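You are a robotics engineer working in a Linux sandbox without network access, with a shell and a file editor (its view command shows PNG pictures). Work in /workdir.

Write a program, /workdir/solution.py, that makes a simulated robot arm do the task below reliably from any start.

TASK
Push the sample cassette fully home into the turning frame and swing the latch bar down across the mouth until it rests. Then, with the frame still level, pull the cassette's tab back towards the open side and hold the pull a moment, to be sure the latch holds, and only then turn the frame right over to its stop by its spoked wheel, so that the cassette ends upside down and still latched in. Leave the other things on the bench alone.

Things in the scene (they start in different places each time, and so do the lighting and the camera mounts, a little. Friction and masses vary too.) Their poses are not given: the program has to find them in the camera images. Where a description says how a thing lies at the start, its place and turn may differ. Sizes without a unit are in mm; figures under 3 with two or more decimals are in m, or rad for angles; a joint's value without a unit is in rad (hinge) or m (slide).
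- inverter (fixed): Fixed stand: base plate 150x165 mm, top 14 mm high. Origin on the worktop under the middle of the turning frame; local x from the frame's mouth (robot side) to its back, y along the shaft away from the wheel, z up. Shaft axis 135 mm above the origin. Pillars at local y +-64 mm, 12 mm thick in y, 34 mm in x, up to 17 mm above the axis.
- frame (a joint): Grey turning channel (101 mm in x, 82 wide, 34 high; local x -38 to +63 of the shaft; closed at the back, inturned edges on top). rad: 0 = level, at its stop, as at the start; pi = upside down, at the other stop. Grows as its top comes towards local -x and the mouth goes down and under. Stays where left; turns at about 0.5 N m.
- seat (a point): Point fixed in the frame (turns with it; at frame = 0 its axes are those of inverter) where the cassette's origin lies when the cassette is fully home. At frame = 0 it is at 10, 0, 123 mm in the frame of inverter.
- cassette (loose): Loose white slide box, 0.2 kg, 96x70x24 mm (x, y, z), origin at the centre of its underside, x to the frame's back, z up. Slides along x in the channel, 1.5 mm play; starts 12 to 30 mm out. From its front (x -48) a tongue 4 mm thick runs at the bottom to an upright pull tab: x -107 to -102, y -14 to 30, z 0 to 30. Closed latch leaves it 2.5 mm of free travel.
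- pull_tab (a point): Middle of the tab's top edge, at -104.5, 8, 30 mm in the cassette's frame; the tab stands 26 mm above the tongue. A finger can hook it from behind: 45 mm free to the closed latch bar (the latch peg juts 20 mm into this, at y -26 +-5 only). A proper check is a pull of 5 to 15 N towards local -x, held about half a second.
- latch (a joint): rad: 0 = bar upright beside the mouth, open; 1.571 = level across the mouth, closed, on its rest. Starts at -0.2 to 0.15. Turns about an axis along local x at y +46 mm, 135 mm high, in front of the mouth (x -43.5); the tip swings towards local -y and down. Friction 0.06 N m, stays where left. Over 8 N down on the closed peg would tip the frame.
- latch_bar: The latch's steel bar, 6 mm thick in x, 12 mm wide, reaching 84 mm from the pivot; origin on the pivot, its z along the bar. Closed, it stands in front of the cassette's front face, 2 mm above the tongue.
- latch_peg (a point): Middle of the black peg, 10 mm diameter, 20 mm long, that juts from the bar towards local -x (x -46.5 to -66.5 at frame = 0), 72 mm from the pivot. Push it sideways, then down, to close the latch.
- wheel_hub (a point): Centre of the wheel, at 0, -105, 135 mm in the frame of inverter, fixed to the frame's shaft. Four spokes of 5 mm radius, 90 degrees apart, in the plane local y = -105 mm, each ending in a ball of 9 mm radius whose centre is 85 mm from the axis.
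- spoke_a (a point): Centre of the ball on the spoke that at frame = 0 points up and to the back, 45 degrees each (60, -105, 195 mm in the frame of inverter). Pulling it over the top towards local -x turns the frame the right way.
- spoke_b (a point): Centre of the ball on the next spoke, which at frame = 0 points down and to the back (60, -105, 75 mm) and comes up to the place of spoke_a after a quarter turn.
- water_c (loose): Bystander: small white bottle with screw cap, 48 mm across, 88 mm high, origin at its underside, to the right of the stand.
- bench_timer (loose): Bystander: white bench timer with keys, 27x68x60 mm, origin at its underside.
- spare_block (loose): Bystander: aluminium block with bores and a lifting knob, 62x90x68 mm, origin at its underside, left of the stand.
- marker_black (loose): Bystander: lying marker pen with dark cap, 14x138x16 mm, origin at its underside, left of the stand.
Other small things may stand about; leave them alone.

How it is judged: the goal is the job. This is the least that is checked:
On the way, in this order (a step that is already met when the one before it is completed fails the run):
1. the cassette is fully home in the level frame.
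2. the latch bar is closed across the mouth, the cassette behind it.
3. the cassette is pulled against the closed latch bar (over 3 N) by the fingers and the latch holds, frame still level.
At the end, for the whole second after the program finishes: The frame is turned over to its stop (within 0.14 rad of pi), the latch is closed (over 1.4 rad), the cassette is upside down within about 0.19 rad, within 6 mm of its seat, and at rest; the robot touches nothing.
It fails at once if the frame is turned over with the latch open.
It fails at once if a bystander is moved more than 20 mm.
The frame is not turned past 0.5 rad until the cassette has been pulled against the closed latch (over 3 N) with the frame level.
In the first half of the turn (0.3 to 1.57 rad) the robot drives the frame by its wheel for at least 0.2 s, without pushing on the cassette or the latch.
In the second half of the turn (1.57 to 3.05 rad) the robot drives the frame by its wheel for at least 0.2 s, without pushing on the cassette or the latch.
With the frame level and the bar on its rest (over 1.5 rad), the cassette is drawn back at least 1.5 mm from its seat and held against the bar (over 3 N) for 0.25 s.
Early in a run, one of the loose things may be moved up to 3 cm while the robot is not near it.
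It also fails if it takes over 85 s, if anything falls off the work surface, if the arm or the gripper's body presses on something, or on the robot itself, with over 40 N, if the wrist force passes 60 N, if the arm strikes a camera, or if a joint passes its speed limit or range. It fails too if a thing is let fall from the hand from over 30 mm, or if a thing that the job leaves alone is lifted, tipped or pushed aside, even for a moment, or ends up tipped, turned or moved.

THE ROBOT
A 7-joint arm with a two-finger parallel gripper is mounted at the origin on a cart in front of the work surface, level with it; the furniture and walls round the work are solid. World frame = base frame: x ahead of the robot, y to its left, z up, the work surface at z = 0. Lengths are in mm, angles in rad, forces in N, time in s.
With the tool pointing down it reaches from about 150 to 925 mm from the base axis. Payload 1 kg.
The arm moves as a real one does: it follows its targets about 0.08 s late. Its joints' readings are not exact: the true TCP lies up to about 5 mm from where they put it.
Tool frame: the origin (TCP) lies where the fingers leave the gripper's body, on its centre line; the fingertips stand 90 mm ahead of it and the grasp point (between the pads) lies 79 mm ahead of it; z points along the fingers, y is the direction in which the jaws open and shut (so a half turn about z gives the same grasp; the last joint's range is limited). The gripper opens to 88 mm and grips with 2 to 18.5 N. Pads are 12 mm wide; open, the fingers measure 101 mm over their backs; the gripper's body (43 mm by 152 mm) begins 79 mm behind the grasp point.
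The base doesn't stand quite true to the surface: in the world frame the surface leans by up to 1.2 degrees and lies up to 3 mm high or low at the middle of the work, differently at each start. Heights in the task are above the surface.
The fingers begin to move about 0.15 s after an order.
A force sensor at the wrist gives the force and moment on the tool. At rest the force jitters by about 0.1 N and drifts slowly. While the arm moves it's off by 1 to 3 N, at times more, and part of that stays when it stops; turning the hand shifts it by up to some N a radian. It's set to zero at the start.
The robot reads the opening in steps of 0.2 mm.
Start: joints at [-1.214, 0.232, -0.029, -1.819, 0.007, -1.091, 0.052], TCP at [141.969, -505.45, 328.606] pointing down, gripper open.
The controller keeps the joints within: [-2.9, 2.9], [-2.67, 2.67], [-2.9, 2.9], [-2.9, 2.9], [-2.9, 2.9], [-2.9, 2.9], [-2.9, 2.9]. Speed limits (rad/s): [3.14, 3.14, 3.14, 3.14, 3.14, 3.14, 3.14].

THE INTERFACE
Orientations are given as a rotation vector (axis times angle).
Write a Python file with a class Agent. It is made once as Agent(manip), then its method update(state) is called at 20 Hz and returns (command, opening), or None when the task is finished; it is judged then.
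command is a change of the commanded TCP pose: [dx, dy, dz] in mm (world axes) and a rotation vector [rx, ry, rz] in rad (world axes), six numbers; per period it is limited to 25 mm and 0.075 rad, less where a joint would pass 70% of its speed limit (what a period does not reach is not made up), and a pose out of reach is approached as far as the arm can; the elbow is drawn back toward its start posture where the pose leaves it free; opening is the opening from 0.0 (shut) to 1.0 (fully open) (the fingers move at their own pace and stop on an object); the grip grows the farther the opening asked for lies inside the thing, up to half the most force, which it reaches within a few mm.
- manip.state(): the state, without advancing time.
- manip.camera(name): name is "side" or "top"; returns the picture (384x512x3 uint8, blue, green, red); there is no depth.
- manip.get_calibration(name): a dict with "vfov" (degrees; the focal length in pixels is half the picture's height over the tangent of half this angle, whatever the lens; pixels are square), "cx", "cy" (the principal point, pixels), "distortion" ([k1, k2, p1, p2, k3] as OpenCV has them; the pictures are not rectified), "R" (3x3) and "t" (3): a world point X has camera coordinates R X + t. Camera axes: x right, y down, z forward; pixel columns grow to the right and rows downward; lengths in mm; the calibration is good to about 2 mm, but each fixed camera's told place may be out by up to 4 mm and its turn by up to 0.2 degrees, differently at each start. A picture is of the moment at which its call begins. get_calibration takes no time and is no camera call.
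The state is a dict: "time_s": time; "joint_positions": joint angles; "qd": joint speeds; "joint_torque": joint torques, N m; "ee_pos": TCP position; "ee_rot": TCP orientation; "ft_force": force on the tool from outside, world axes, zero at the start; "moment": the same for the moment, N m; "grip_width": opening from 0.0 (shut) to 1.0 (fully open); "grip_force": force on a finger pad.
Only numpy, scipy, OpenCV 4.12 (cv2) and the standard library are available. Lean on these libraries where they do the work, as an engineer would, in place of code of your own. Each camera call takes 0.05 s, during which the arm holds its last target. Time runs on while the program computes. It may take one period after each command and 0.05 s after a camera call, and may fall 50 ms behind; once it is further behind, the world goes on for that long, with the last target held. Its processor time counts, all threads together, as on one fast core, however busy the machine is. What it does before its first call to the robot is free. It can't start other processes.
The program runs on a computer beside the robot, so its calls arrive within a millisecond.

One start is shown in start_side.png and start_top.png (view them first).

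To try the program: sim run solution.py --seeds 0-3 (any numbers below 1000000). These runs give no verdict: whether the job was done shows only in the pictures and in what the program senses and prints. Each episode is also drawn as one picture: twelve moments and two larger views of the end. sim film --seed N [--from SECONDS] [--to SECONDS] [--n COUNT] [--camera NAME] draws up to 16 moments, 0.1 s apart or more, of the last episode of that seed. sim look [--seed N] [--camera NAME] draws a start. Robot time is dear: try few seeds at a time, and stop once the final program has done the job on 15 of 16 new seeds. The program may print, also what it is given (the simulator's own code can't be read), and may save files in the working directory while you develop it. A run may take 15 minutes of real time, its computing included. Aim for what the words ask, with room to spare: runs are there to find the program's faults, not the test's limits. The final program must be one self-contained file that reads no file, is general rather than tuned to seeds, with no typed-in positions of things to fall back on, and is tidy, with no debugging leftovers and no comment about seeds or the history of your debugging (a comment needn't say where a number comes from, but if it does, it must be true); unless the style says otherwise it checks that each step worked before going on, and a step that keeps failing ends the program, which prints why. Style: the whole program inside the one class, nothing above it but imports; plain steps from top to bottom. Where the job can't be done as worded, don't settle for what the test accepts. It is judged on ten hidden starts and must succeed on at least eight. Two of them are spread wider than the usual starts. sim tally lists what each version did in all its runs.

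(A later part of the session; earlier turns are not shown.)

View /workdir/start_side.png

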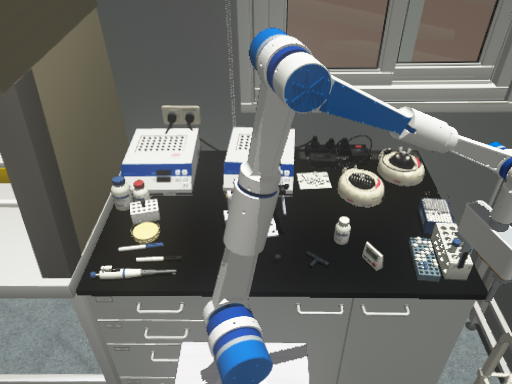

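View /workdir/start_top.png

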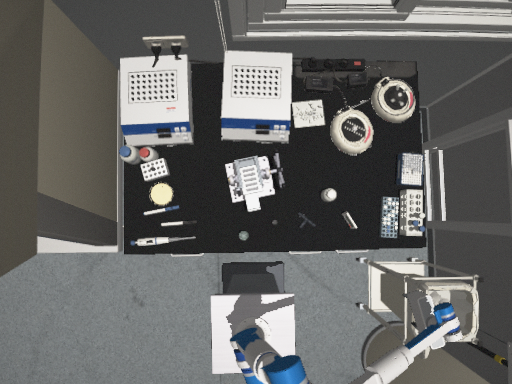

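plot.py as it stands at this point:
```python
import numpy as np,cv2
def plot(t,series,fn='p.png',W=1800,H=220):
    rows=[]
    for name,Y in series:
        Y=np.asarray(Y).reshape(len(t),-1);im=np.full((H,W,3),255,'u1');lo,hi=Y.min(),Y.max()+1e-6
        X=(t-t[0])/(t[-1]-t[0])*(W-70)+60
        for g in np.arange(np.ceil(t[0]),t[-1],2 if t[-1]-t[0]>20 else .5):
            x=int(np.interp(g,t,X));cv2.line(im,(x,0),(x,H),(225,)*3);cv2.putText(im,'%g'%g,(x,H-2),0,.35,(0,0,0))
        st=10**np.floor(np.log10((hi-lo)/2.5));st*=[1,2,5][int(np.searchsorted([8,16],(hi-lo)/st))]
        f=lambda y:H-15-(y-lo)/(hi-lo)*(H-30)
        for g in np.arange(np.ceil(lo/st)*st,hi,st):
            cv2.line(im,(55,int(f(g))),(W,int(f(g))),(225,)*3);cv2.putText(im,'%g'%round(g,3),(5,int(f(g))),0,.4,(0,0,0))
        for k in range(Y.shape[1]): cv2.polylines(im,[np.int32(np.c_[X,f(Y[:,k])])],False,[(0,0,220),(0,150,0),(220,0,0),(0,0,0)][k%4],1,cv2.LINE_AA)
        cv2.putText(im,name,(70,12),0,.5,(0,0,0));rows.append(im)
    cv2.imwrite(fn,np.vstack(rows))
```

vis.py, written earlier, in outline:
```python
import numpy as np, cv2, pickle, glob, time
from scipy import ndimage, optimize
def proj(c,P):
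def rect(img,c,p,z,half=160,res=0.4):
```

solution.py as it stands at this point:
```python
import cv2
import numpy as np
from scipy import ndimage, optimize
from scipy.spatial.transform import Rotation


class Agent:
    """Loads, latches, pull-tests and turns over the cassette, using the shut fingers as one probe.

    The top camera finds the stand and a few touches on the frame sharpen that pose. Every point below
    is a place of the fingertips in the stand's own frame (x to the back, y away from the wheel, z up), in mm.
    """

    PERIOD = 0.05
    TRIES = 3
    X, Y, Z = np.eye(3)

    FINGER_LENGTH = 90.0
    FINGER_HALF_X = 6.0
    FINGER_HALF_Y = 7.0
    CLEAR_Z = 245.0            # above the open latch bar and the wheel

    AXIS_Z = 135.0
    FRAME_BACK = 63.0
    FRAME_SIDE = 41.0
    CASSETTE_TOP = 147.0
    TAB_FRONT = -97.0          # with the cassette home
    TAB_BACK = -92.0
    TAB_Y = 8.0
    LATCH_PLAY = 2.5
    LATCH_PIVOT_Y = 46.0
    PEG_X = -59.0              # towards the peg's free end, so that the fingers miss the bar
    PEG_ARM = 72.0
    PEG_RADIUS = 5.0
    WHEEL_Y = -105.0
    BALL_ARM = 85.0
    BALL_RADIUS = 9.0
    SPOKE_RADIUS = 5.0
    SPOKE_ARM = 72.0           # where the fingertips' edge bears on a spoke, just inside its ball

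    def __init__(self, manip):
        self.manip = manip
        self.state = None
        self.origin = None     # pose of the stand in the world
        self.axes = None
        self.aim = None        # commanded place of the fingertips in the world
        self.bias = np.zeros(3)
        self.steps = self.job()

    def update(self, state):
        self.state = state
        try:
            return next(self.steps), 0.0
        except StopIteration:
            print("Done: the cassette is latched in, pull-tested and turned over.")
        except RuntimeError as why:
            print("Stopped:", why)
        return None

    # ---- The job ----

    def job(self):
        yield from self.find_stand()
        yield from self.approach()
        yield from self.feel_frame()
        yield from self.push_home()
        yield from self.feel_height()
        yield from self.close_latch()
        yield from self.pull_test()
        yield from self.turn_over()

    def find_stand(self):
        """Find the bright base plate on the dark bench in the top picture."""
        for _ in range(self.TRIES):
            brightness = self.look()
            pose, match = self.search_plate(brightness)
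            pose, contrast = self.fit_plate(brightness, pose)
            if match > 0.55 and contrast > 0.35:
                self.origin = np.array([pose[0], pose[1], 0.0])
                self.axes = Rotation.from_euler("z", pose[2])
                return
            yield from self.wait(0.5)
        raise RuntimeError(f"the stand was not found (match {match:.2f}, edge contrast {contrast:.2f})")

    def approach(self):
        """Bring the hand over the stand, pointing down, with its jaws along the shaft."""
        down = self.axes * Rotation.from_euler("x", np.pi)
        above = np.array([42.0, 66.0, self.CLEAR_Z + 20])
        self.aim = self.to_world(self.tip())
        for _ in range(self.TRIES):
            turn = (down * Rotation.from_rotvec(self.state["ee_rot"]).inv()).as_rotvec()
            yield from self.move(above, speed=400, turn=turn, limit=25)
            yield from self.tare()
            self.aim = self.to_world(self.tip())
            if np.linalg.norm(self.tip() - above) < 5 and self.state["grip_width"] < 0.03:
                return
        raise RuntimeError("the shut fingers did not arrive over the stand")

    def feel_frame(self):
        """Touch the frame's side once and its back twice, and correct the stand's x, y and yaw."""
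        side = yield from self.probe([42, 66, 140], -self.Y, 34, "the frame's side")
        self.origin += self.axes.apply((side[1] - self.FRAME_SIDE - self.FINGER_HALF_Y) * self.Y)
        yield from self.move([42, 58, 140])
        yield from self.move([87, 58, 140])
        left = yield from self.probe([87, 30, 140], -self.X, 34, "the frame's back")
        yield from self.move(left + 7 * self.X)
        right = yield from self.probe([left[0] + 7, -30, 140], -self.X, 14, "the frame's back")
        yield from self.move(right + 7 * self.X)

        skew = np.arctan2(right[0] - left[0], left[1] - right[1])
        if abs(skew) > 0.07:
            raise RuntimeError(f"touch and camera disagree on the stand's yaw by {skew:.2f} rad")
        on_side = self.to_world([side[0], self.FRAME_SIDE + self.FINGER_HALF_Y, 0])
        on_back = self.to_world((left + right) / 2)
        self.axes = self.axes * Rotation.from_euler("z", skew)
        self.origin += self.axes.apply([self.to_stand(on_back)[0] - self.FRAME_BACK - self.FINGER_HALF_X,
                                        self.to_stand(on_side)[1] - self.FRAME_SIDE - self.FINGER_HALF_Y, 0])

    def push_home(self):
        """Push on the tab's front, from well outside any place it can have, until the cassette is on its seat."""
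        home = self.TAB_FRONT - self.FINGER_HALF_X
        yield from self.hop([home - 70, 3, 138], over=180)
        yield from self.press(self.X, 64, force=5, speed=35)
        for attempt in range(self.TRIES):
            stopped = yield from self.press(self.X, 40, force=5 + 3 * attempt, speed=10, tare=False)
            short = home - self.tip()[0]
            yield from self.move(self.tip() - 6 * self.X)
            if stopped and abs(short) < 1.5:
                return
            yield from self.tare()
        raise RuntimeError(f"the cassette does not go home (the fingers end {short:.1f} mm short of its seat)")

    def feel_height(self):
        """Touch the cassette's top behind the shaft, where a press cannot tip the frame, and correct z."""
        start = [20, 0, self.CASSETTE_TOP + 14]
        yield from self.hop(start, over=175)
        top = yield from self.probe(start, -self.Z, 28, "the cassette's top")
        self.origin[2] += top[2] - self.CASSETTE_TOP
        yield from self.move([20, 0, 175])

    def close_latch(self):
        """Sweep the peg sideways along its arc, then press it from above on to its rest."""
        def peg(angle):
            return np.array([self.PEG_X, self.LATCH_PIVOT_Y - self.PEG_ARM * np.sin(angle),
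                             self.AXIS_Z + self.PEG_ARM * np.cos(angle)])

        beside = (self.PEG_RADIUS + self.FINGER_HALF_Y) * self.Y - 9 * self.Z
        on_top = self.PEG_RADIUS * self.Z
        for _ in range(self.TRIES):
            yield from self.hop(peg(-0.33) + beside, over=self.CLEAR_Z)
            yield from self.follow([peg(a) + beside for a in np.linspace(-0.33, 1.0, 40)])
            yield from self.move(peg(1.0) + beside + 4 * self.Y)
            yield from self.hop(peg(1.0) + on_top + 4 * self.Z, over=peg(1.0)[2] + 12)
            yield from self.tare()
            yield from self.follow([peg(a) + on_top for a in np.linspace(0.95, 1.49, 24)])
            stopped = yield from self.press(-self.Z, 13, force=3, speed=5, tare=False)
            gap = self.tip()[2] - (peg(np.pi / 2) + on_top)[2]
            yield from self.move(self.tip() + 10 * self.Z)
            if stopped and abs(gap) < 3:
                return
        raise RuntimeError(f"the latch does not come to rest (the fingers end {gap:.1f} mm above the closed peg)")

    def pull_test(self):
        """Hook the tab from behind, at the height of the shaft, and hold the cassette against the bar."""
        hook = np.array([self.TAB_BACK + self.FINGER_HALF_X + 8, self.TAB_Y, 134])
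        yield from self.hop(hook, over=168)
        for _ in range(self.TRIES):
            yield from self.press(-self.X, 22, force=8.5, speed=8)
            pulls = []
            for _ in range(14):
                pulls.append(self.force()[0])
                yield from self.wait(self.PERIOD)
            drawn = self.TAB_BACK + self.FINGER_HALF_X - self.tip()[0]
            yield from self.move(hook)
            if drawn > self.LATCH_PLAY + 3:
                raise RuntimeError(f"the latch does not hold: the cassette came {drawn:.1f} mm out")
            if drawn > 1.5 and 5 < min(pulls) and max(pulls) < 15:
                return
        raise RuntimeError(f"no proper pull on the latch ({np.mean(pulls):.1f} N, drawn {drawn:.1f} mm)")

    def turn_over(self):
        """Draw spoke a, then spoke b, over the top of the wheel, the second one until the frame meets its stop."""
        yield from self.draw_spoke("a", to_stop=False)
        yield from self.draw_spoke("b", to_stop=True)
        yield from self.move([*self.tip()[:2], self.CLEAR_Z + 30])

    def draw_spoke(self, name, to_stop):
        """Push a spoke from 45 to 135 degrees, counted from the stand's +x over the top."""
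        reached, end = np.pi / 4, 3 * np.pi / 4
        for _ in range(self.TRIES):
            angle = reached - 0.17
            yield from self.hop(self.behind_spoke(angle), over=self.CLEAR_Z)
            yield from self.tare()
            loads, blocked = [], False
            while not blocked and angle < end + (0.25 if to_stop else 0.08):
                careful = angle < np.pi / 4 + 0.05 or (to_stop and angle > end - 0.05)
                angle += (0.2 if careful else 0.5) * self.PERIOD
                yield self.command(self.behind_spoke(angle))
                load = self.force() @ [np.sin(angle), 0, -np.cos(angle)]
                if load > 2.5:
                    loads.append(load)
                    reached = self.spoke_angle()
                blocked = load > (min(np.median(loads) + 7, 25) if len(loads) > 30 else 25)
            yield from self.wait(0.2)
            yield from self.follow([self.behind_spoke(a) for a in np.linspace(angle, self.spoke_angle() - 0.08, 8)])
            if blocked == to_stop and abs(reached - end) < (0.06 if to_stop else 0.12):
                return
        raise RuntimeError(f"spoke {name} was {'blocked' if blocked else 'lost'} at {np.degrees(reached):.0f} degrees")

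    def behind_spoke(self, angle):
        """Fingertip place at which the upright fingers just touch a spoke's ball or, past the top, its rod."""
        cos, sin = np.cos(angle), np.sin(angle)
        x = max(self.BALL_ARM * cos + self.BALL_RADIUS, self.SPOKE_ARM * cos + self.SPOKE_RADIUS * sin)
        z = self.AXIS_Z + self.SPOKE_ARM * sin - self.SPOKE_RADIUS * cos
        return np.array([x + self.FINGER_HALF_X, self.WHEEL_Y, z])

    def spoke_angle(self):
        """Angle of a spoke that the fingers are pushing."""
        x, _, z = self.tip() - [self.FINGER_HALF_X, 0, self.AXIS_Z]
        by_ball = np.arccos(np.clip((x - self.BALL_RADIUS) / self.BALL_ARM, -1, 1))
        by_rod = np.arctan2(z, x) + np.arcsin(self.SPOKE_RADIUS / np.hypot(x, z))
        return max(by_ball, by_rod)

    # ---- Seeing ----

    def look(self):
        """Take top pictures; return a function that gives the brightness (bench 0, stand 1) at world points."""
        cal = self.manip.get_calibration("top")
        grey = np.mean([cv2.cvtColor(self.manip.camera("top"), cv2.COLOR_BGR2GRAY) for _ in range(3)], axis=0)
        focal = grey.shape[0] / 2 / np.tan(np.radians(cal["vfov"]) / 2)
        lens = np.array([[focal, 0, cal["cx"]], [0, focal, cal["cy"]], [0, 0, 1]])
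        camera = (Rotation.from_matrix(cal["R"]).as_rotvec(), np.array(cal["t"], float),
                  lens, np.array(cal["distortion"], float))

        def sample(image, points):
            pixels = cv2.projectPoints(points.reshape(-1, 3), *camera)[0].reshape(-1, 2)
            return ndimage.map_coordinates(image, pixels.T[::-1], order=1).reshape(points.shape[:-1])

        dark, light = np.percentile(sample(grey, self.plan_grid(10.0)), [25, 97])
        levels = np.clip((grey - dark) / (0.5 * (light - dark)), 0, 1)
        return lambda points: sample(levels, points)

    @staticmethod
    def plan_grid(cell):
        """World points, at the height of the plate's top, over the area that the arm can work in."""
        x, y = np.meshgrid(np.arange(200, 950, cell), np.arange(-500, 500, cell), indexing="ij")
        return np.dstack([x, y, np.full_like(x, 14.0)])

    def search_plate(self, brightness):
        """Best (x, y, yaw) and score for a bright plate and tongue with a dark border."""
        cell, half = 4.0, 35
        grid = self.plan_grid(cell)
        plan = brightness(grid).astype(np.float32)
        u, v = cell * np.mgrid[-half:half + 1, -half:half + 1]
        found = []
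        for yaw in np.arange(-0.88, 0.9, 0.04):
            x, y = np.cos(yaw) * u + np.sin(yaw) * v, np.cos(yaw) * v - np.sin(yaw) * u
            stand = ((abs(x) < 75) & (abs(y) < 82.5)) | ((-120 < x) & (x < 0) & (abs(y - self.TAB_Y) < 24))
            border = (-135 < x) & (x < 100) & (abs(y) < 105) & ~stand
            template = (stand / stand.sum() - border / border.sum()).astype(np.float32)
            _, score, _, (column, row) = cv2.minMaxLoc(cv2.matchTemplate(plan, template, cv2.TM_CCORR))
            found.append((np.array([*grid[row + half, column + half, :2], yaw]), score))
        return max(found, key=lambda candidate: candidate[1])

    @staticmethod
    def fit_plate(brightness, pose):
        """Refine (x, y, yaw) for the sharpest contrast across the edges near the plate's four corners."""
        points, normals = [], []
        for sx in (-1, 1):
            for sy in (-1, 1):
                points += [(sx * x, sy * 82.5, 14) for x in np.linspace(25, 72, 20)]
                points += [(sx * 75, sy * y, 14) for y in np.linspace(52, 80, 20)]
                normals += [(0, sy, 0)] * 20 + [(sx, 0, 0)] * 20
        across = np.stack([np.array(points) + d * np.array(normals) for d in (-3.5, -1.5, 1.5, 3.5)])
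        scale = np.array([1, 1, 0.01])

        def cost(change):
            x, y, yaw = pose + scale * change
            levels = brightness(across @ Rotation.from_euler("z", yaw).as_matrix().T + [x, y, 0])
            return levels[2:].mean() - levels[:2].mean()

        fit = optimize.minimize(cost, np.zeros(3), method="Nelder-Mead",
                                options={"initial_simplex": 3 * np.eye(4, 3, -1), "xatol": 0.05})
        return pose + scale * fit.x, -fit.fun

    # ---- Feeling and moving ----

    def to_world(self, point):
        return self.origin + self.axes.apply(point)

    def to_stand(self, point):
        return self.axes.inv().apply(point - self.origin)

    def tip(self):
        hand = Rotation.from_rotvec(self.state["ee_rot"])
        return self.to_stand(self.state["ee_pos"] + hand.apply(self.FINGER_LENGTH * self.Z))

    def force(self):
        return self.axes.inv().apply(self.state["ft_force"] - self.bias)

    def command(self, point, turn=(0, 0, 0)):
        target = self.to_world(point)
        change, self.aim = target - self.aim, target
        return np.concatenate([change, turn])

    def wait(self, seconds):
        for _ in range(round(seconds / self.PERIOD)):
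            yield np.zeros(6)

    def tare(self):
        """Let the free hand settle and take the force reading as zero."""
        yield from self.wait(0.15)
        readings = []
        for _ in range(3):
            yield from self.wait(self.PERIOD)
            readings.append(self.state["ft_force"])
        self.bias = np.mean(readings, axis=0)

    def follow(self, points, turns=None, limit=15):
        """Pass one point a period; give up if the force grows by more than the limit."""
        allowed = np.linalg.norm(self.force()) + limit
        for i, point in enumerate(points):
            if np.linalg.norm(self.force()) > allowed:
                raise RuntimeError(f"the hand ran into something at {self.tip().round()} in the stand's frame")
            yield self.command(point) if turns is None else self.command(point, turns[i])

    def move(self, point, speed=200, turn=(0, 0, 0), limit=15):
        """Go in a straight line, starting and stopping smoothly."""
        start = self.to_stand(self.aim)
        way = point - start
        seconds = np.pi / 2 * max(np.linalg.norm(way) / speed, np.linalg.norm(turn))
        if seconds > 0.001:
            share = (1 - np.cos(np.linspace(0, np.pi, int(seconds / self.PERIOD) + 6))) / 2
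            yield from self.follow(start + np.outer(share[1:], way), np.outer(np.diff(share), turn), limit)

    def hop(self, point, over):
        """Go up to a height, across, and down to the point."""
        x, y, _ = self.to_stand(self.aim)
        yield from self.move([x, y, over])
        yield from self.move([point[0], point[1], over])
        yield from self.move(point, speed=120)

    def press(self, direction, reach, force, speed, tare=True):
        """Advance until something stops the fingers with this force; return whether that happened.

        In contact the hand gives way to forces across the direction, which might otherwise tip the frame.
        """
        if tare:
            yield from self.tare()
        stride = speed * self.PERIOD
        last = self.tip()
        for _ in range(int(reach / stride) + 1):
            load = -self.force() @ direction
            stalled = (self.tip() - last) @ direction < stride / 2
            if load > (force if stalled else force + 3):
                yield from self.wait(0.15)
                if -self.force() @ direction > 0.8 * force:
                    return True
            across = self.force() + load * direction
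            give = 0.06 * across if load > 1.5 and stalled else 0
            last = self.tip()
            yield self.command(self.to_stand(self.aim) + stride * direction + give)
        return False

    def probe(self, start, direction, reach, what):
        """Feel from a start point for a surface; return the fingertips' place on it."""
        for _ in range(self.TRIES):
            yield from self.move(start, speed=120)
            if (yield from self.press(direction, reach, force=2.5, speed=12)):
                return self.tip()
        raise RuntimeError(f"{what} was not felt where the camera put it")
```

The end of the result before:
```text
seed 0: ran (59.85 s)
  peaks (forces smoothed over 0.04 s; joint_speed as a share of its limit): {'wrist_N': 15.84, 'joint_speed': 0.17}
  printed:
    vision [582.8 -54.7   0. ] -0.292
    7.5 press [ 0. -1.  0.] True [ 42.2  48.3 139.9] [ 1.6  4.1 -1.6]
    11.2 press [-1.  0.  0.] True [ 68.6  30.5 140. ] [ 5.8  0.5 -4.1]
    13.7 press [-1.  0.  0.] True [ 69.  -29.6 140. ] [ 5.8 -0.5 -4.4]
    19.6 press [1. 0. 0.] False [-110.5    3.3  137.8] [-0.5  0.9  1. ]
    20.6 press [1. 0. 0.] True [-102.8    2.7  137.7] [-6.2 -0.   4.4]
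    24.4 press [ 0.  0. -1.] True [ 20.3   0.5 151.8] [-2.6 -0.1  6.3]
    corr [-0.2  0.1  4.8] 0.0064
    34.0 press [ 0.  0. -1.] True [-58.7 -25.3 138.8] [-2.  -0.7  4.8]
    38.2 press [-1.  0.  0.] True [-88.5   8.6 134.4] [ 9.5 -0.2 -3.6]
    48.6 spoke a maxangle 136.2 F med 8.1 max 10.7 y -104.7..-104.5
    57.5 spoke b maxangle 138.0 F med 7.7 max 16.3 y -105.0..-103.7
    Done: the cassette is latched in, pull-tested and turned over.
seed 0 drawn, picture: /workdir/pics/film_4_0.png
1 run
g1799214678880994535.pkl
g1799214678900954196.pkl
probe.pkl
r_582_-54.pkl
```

```bash
cd /workdir; cat > show.py <<'E'
import pickle,numpy as np,cv2,sys
from plot import plot
from vis import proj
L,p,o,yaw,cs,ct=pickle.load(open(sys.argv[1],'rb'))
L=L[(L[:,0]>float(sys.argv[2]))&(L[:,0]<float(sys.argv[3]))]
plot(L[:,0],[('tip',L[:,1:4]),('F',L[:,4:7]),('aim-tip',np.clip(L[:,7:10]-L[:,1:4],-8,8))],H=350)
ims=[]
for im,c in zip(p,(cs,ct)):
    u,v=proj(c,o+[0,0,120])[0].astype(int);ims.append(cv2.resize(im[v-55:v+55,u-55:u+55],None,fx=7,fy=7,interpolation=cv2.INTER_CUBIC))
cv2.imwrite('z.png',np.hstack(ims))
E
python3 show.py data/r_582_-54.pkl 16 60
```

View /workdir/p.png

View /workdir/z.png

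View /workdir/pics/film_4_0.png

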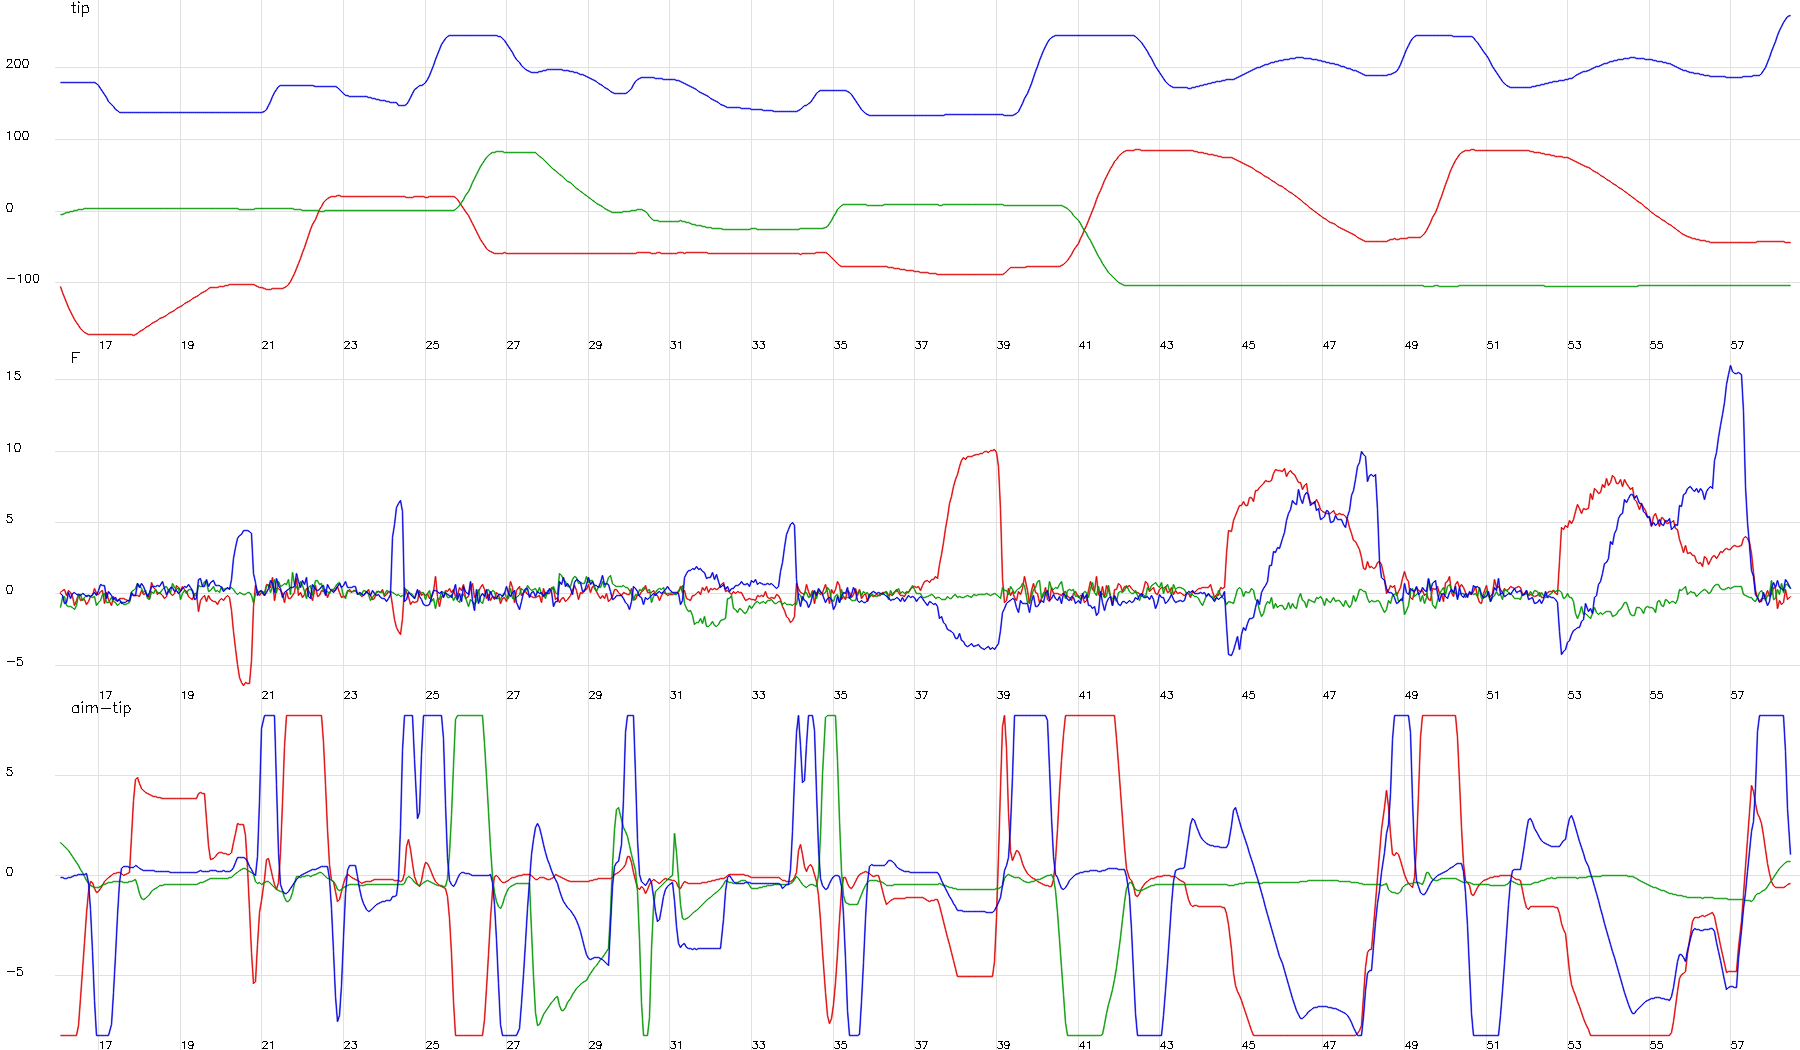

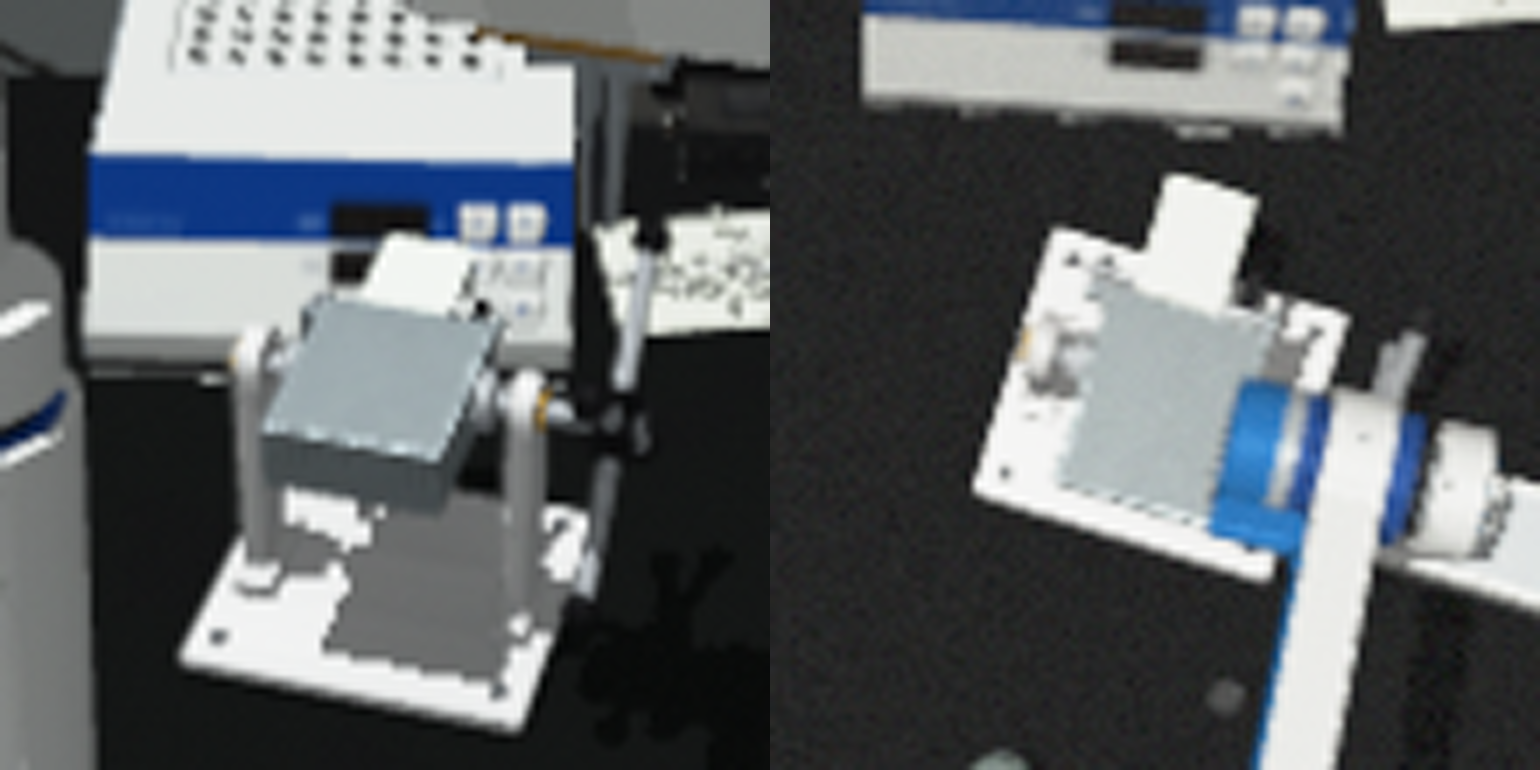

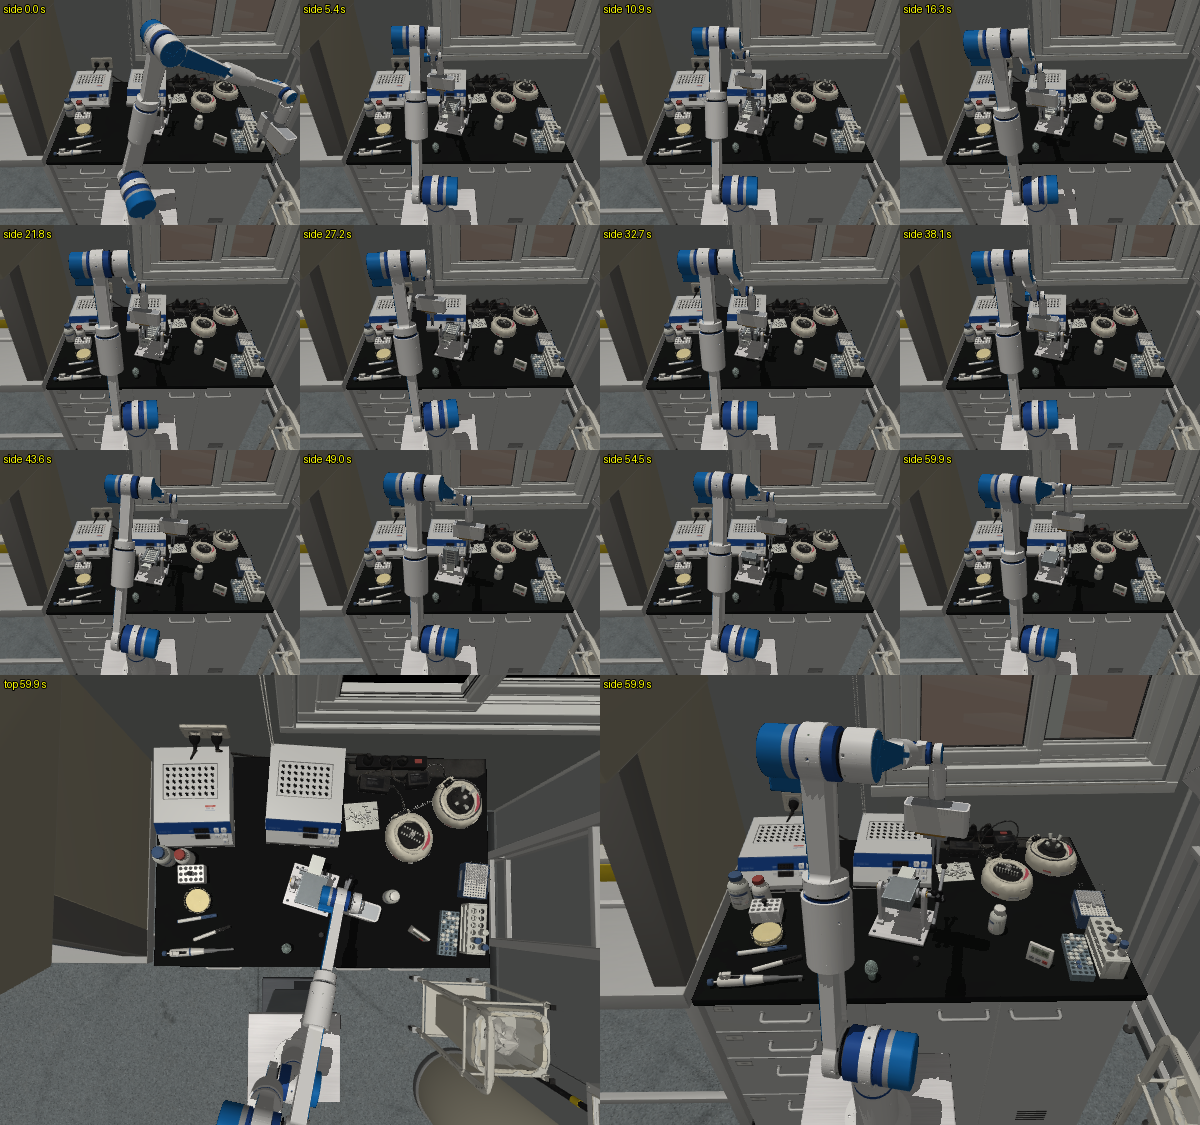

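```bash
cd /workdir; python3 - <<'E'
s=open('solution.py').read()
def R(a,b):
    global s
    assert s.count(a)==1,a
    s=s.replace(a,b)
R('''        yield from self.push_home()
''','''        seat_error = yield from self.push_home()
''')
R("self.pull_test()","self.pull_test(seat_error)")
R('''until the cassette is on its seat."""''','''until the cassette is on its seat.

        Returns how far along x the seat was felt from where it was expected.
        """''')
R("self.press(self.X, 64, force=5, speed=35)","self.press(self.X, 63, force=5, speed=35)")
R("self.press(self.X, 40, force=5 + 3 * attempt, speed=10, tare=False)","self.press(self.X, 20, force=5 + 3 * attempt, speed=5, tare=False)")
R("short = home - self.tip()[0]","error = self.tip()[0] - home")
R('''abs(short) < 1.5:
                return
''','''abs(error) < 2:
                return error
''')
R("{short:.1f}","{-error:.1f}")
R('''        beside = (self.PEG_RADIUS + self.FINGER_HALF_Y) * self.Y - 9 * self.Z
        on_top = self.PEG_RADIUS * self.Z
''','''        def beside(angle):
            return peg(angle) + [0, self.PEG_RADIUS + self.FINGER_HALF_Y, -9]

        def on_top(angle):
            """Above the peg, allowing for its rolling under the fingertips."""
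            return peg(angle) + self.PEG_RADIUS * np.array([0, np.pi / 2 - angle, 1])

''')
R("peg(-0.33) + beside","beside(-0.33)");R("peg(a) + beside","beside(a)");R("peg(1.0) + beside","beside(1.0)")
R("peg(1.0) + on_top + 4 * self.Z, over=peg(1.0)[2] + 12","on_top(0.93), over=on_top(0.93)[2] + 4")
R("peg(a) + on_top for a in np.linspace(0.95, 1.49, 24)","on_top(a) for a in np.linspace(0.93, 1.49, 26)")
R("(peg(np.pi / 2) + on_top)[2]","on_top(np.pi / 2)[2]")
R("abs(gap) < 3","-5 < gap < 3")
R("def pull_test(self):","def pull_test(self, seat_error):")
R('''        hook = np.array([self.TAB_BACK + self.FINGER_HALF_X + 8, self.TAB_Y, 134])''','''        at_tab = self.TAB_BACK + self.FINGER_HALF_X + seat_error
        hook = np.array([at_tab + 8, self.TAB_Y, 134])''')
R("drawn = self.TAB_BACK + self.FINGER_HALF_X - self.tip()[0]","drawn = at_tab - self.tip()[0]")
R("abs(reached - end) < (0.06 if to_stop else 0.12)","end - 0.07 < reached < end + 0.15")
open('solution.py','w').write(s)
E
cat solution.py devtail.py > dev.py; sim run dev.py --seeds 8-11
```

```text
seed 8: ran (60.25 s)
  peaks (forces smoothed over 0.04 s; joint_speed as a share of its limit): {'wrist_N': 18.12, 'joint_speed': 0.18}
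  printed:
    vision [537.4  46.4   0. ] -0.093
    7.5 press [ 0. -1.  0.] True [ 42.5  51.3 140.1] [ 1.5  4.2 -1.3]
    10.8 press [-1.  0.  0.] True [ 73.2  30.4 140. ] [ 5.5  0.3 -4.2]
    13.2 press [-1.  0.  0.] True [ 72.9 -29.6 140. ] [ 5.1 -0.  -4.1]
    19.2 press [1. 0. 0.] False [-110.5    3.4  137.8] [-1.1 -0.3 -0.3]
    20.8 press [1. 0. 0.] True [-102.7    3.5  137.8] [-6.1  0.5  2.8]
    24.8 press [ 0.  0. -1.] True [ 20.3   0.4 148.8] [-3.  -0.   7.2]
    corr [4.4 3.1 1.8] -0.005
    34.4 press [ 0.  0. -1.] True [-58.6 -25.1 139.5] [-1.5 -1.5  5.4]
    38.6 press [-1.  0.  0.] True [-88.5   8.8 134.6] [ 9.4 -0.4 -3.2]
    49.0 spoke a maxangle 136.5 F med 8.7 max 11.8 y -104.6..-104.3
    58.0 spoke b maxangle 136.8 F med 8.5 max 18.1 y -104.9..-104.1
    Done: the cassette is latched in, pull-tested and turned over.
seed 9: ran (61.2 s, 0.05 s of it while the program computed)
  peaks (forces smoothed over 0.04 s; joint_speed as a share of its limit): {'wrist_N': 17.48, 'joint_speed': 0.18}
  printed:
    vision [568.4  68.3   0. ] -0.247
    7.8 press [ 0. -1.  0.] True [ 42.2  49.6 140. ] [ 2.1  4.6 -2.6]
    11.7 press [-1.  0.  0.] True [ 66.9  30.6 140. ] [ 5.8  0.7 -4. ]
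    14.2 press [-1.  0.  0.] True [ 67.3 -29.5 140. ] [ 6.   0.4 -4.5]
    20.1 press [1. 0. 0.] False [-110.4    3.5  137.8] [-0.4  0.  -1.1]
    21.6 press [1. 0. 0.] True [-102.9    3.1  137.7] [-5.7 -0.4  2.4]
    25.8 press [ 0.  0. -1.] True [ 20.4   0.6 147.3] [-3.6 -0.9  7.7]
    corr [-1.5  1.8  0.3] 0.0054
    35.3 press [ 0.  0. -1.] True [-58.5 -25.5 139.8] [-1.4 -2.7  5.3]
    39.5 press [-1.  0.  0.] True [-88.6   8.7 134.4] [ 9.1  0.3 -3.2]
    49.9 spoke a maxangle 136.5 F med 8.2 max 11.6 y -104.5..-104.0
    58.9 spoke b maxangle 136.2 F med 9.0 max 17.8 y -104.8..-103.0
    Done: the cassette is latched in, pull-tested and turned over.
seed 10: ran (60.85 s)
  peaks (forces smoothed over 0.04 s; joint_speed as a share of its limit): {'wrist_N': 16.75, 'joint_speed': 0.19}
  printed:
    vision [569.8 123.4   0. ] 0.231
    8.1 press [ 0. -1.  0.] True [ 42.4  46.9 139.9] [-0.5  3.7  0.5]
    11.5 press [-1.  0.  0.] True [ 72.2  30.4 140. ] [ 5.7 -0.7 -4.3]
    14.0 press [-1.  0.  0.] True [ 72.2 -29.8 139.9] [ 5.3 -0.8 -3.7]
    19.9 press [1. 0. 0.] False [-110.3    3.3  137.8] [-0.7 -0.4 -0. ]
    21.6 press [1. 0. 0.] True [-102.6    3.1  137.7] [-5.8 -0.5  2.6]
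    25.4 press [ 0.  0. -1.] True [ 20.5   0.4 151.4] [-3.2  0.8  6.8]
    corr [ 3.4 -0.3  4.4] -0.0007
    34.9 press [ 0.  0. -1.] True [-58.5 -25.1 139.5] [-2.1 -1.3  5.1]
    39.3 press [-1.  0.  0.] True [-88.4   8.6 134.4] [ 9.4 -0.3 -3.3]
    49.6 spoke a maxangle 135.9 F med 8.2 max 11.6 y -104.7..-104.1
    58.5 spoke b maxangle 137.1 F med 8.0 max 16.9 y -106.0..-104.0
    Done: the cassette is latched in, pull-tested and turned over.
seed 11: ran (60.45 s)
  peaks (forces smoothed over 0.04 s; joint_speed as a share of its limit): {'wrist_N': 16.51, 'joint_speed': 0.17}
  printed:
    vision [538.3 -20.5   0. ] -0.28
    7.0 press [ 0. -1.  0.] True [ 42.4  53.3 139.6] [ 2.2  4.3 -2.8]
    10.2 press [-1.  0.  0.] True [ 74.4  30.5 140. ] [ 5.6  0.4 -4.1]
    12.8 press [-1.  0.  0.] True [ 74.6 -29.6 140. ] [ 5.9 -0.1 -4.8]
    18.7 press [1. 0. 0.] False [-110.4    3.5  137.9] [-0.5  0.2  0.6]
    20.4 press [1. 0. 0.] True [-102.7    3.1  137.9] [-5.8 -0.2  2.7]
    24.6 press [ 0.  0. -1.] True [ 20.2   0.5 146.8] [-4.3 -0.   8.6]
    corr [ 6.7  3.5 -0.2] 0.0023
    34.4 press [ 0.  0. -1.] True [-58.7 -24.9 138.3] [-1.8 -1.7  5.7]
    38.6 press [-1.  0.  0.] True [-88.5   8.7 134.8] [ 9.4 -0.2 -2.9]
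    49.0 spoke a maxangle 136.7 F med 8.7 max 11.5 y -104.6..-104.3
    58.1 spoke b maxangle 137.8 F med 8.6 max 16.9 y -105.2..-103.4
    Done: the cassette is latched in, pull-tested and turned over.
seed 8 drawn, picture: /workdir/pics/film_8_8.png
seed 9 drawn, picture: /workdir/pics/film_8_9.png
seed 10 drawn, picture: /workdir/pics/film_8_10.png
seed 11 drawn, picture: /workdir/pics/film_8_11.png
4 run
```

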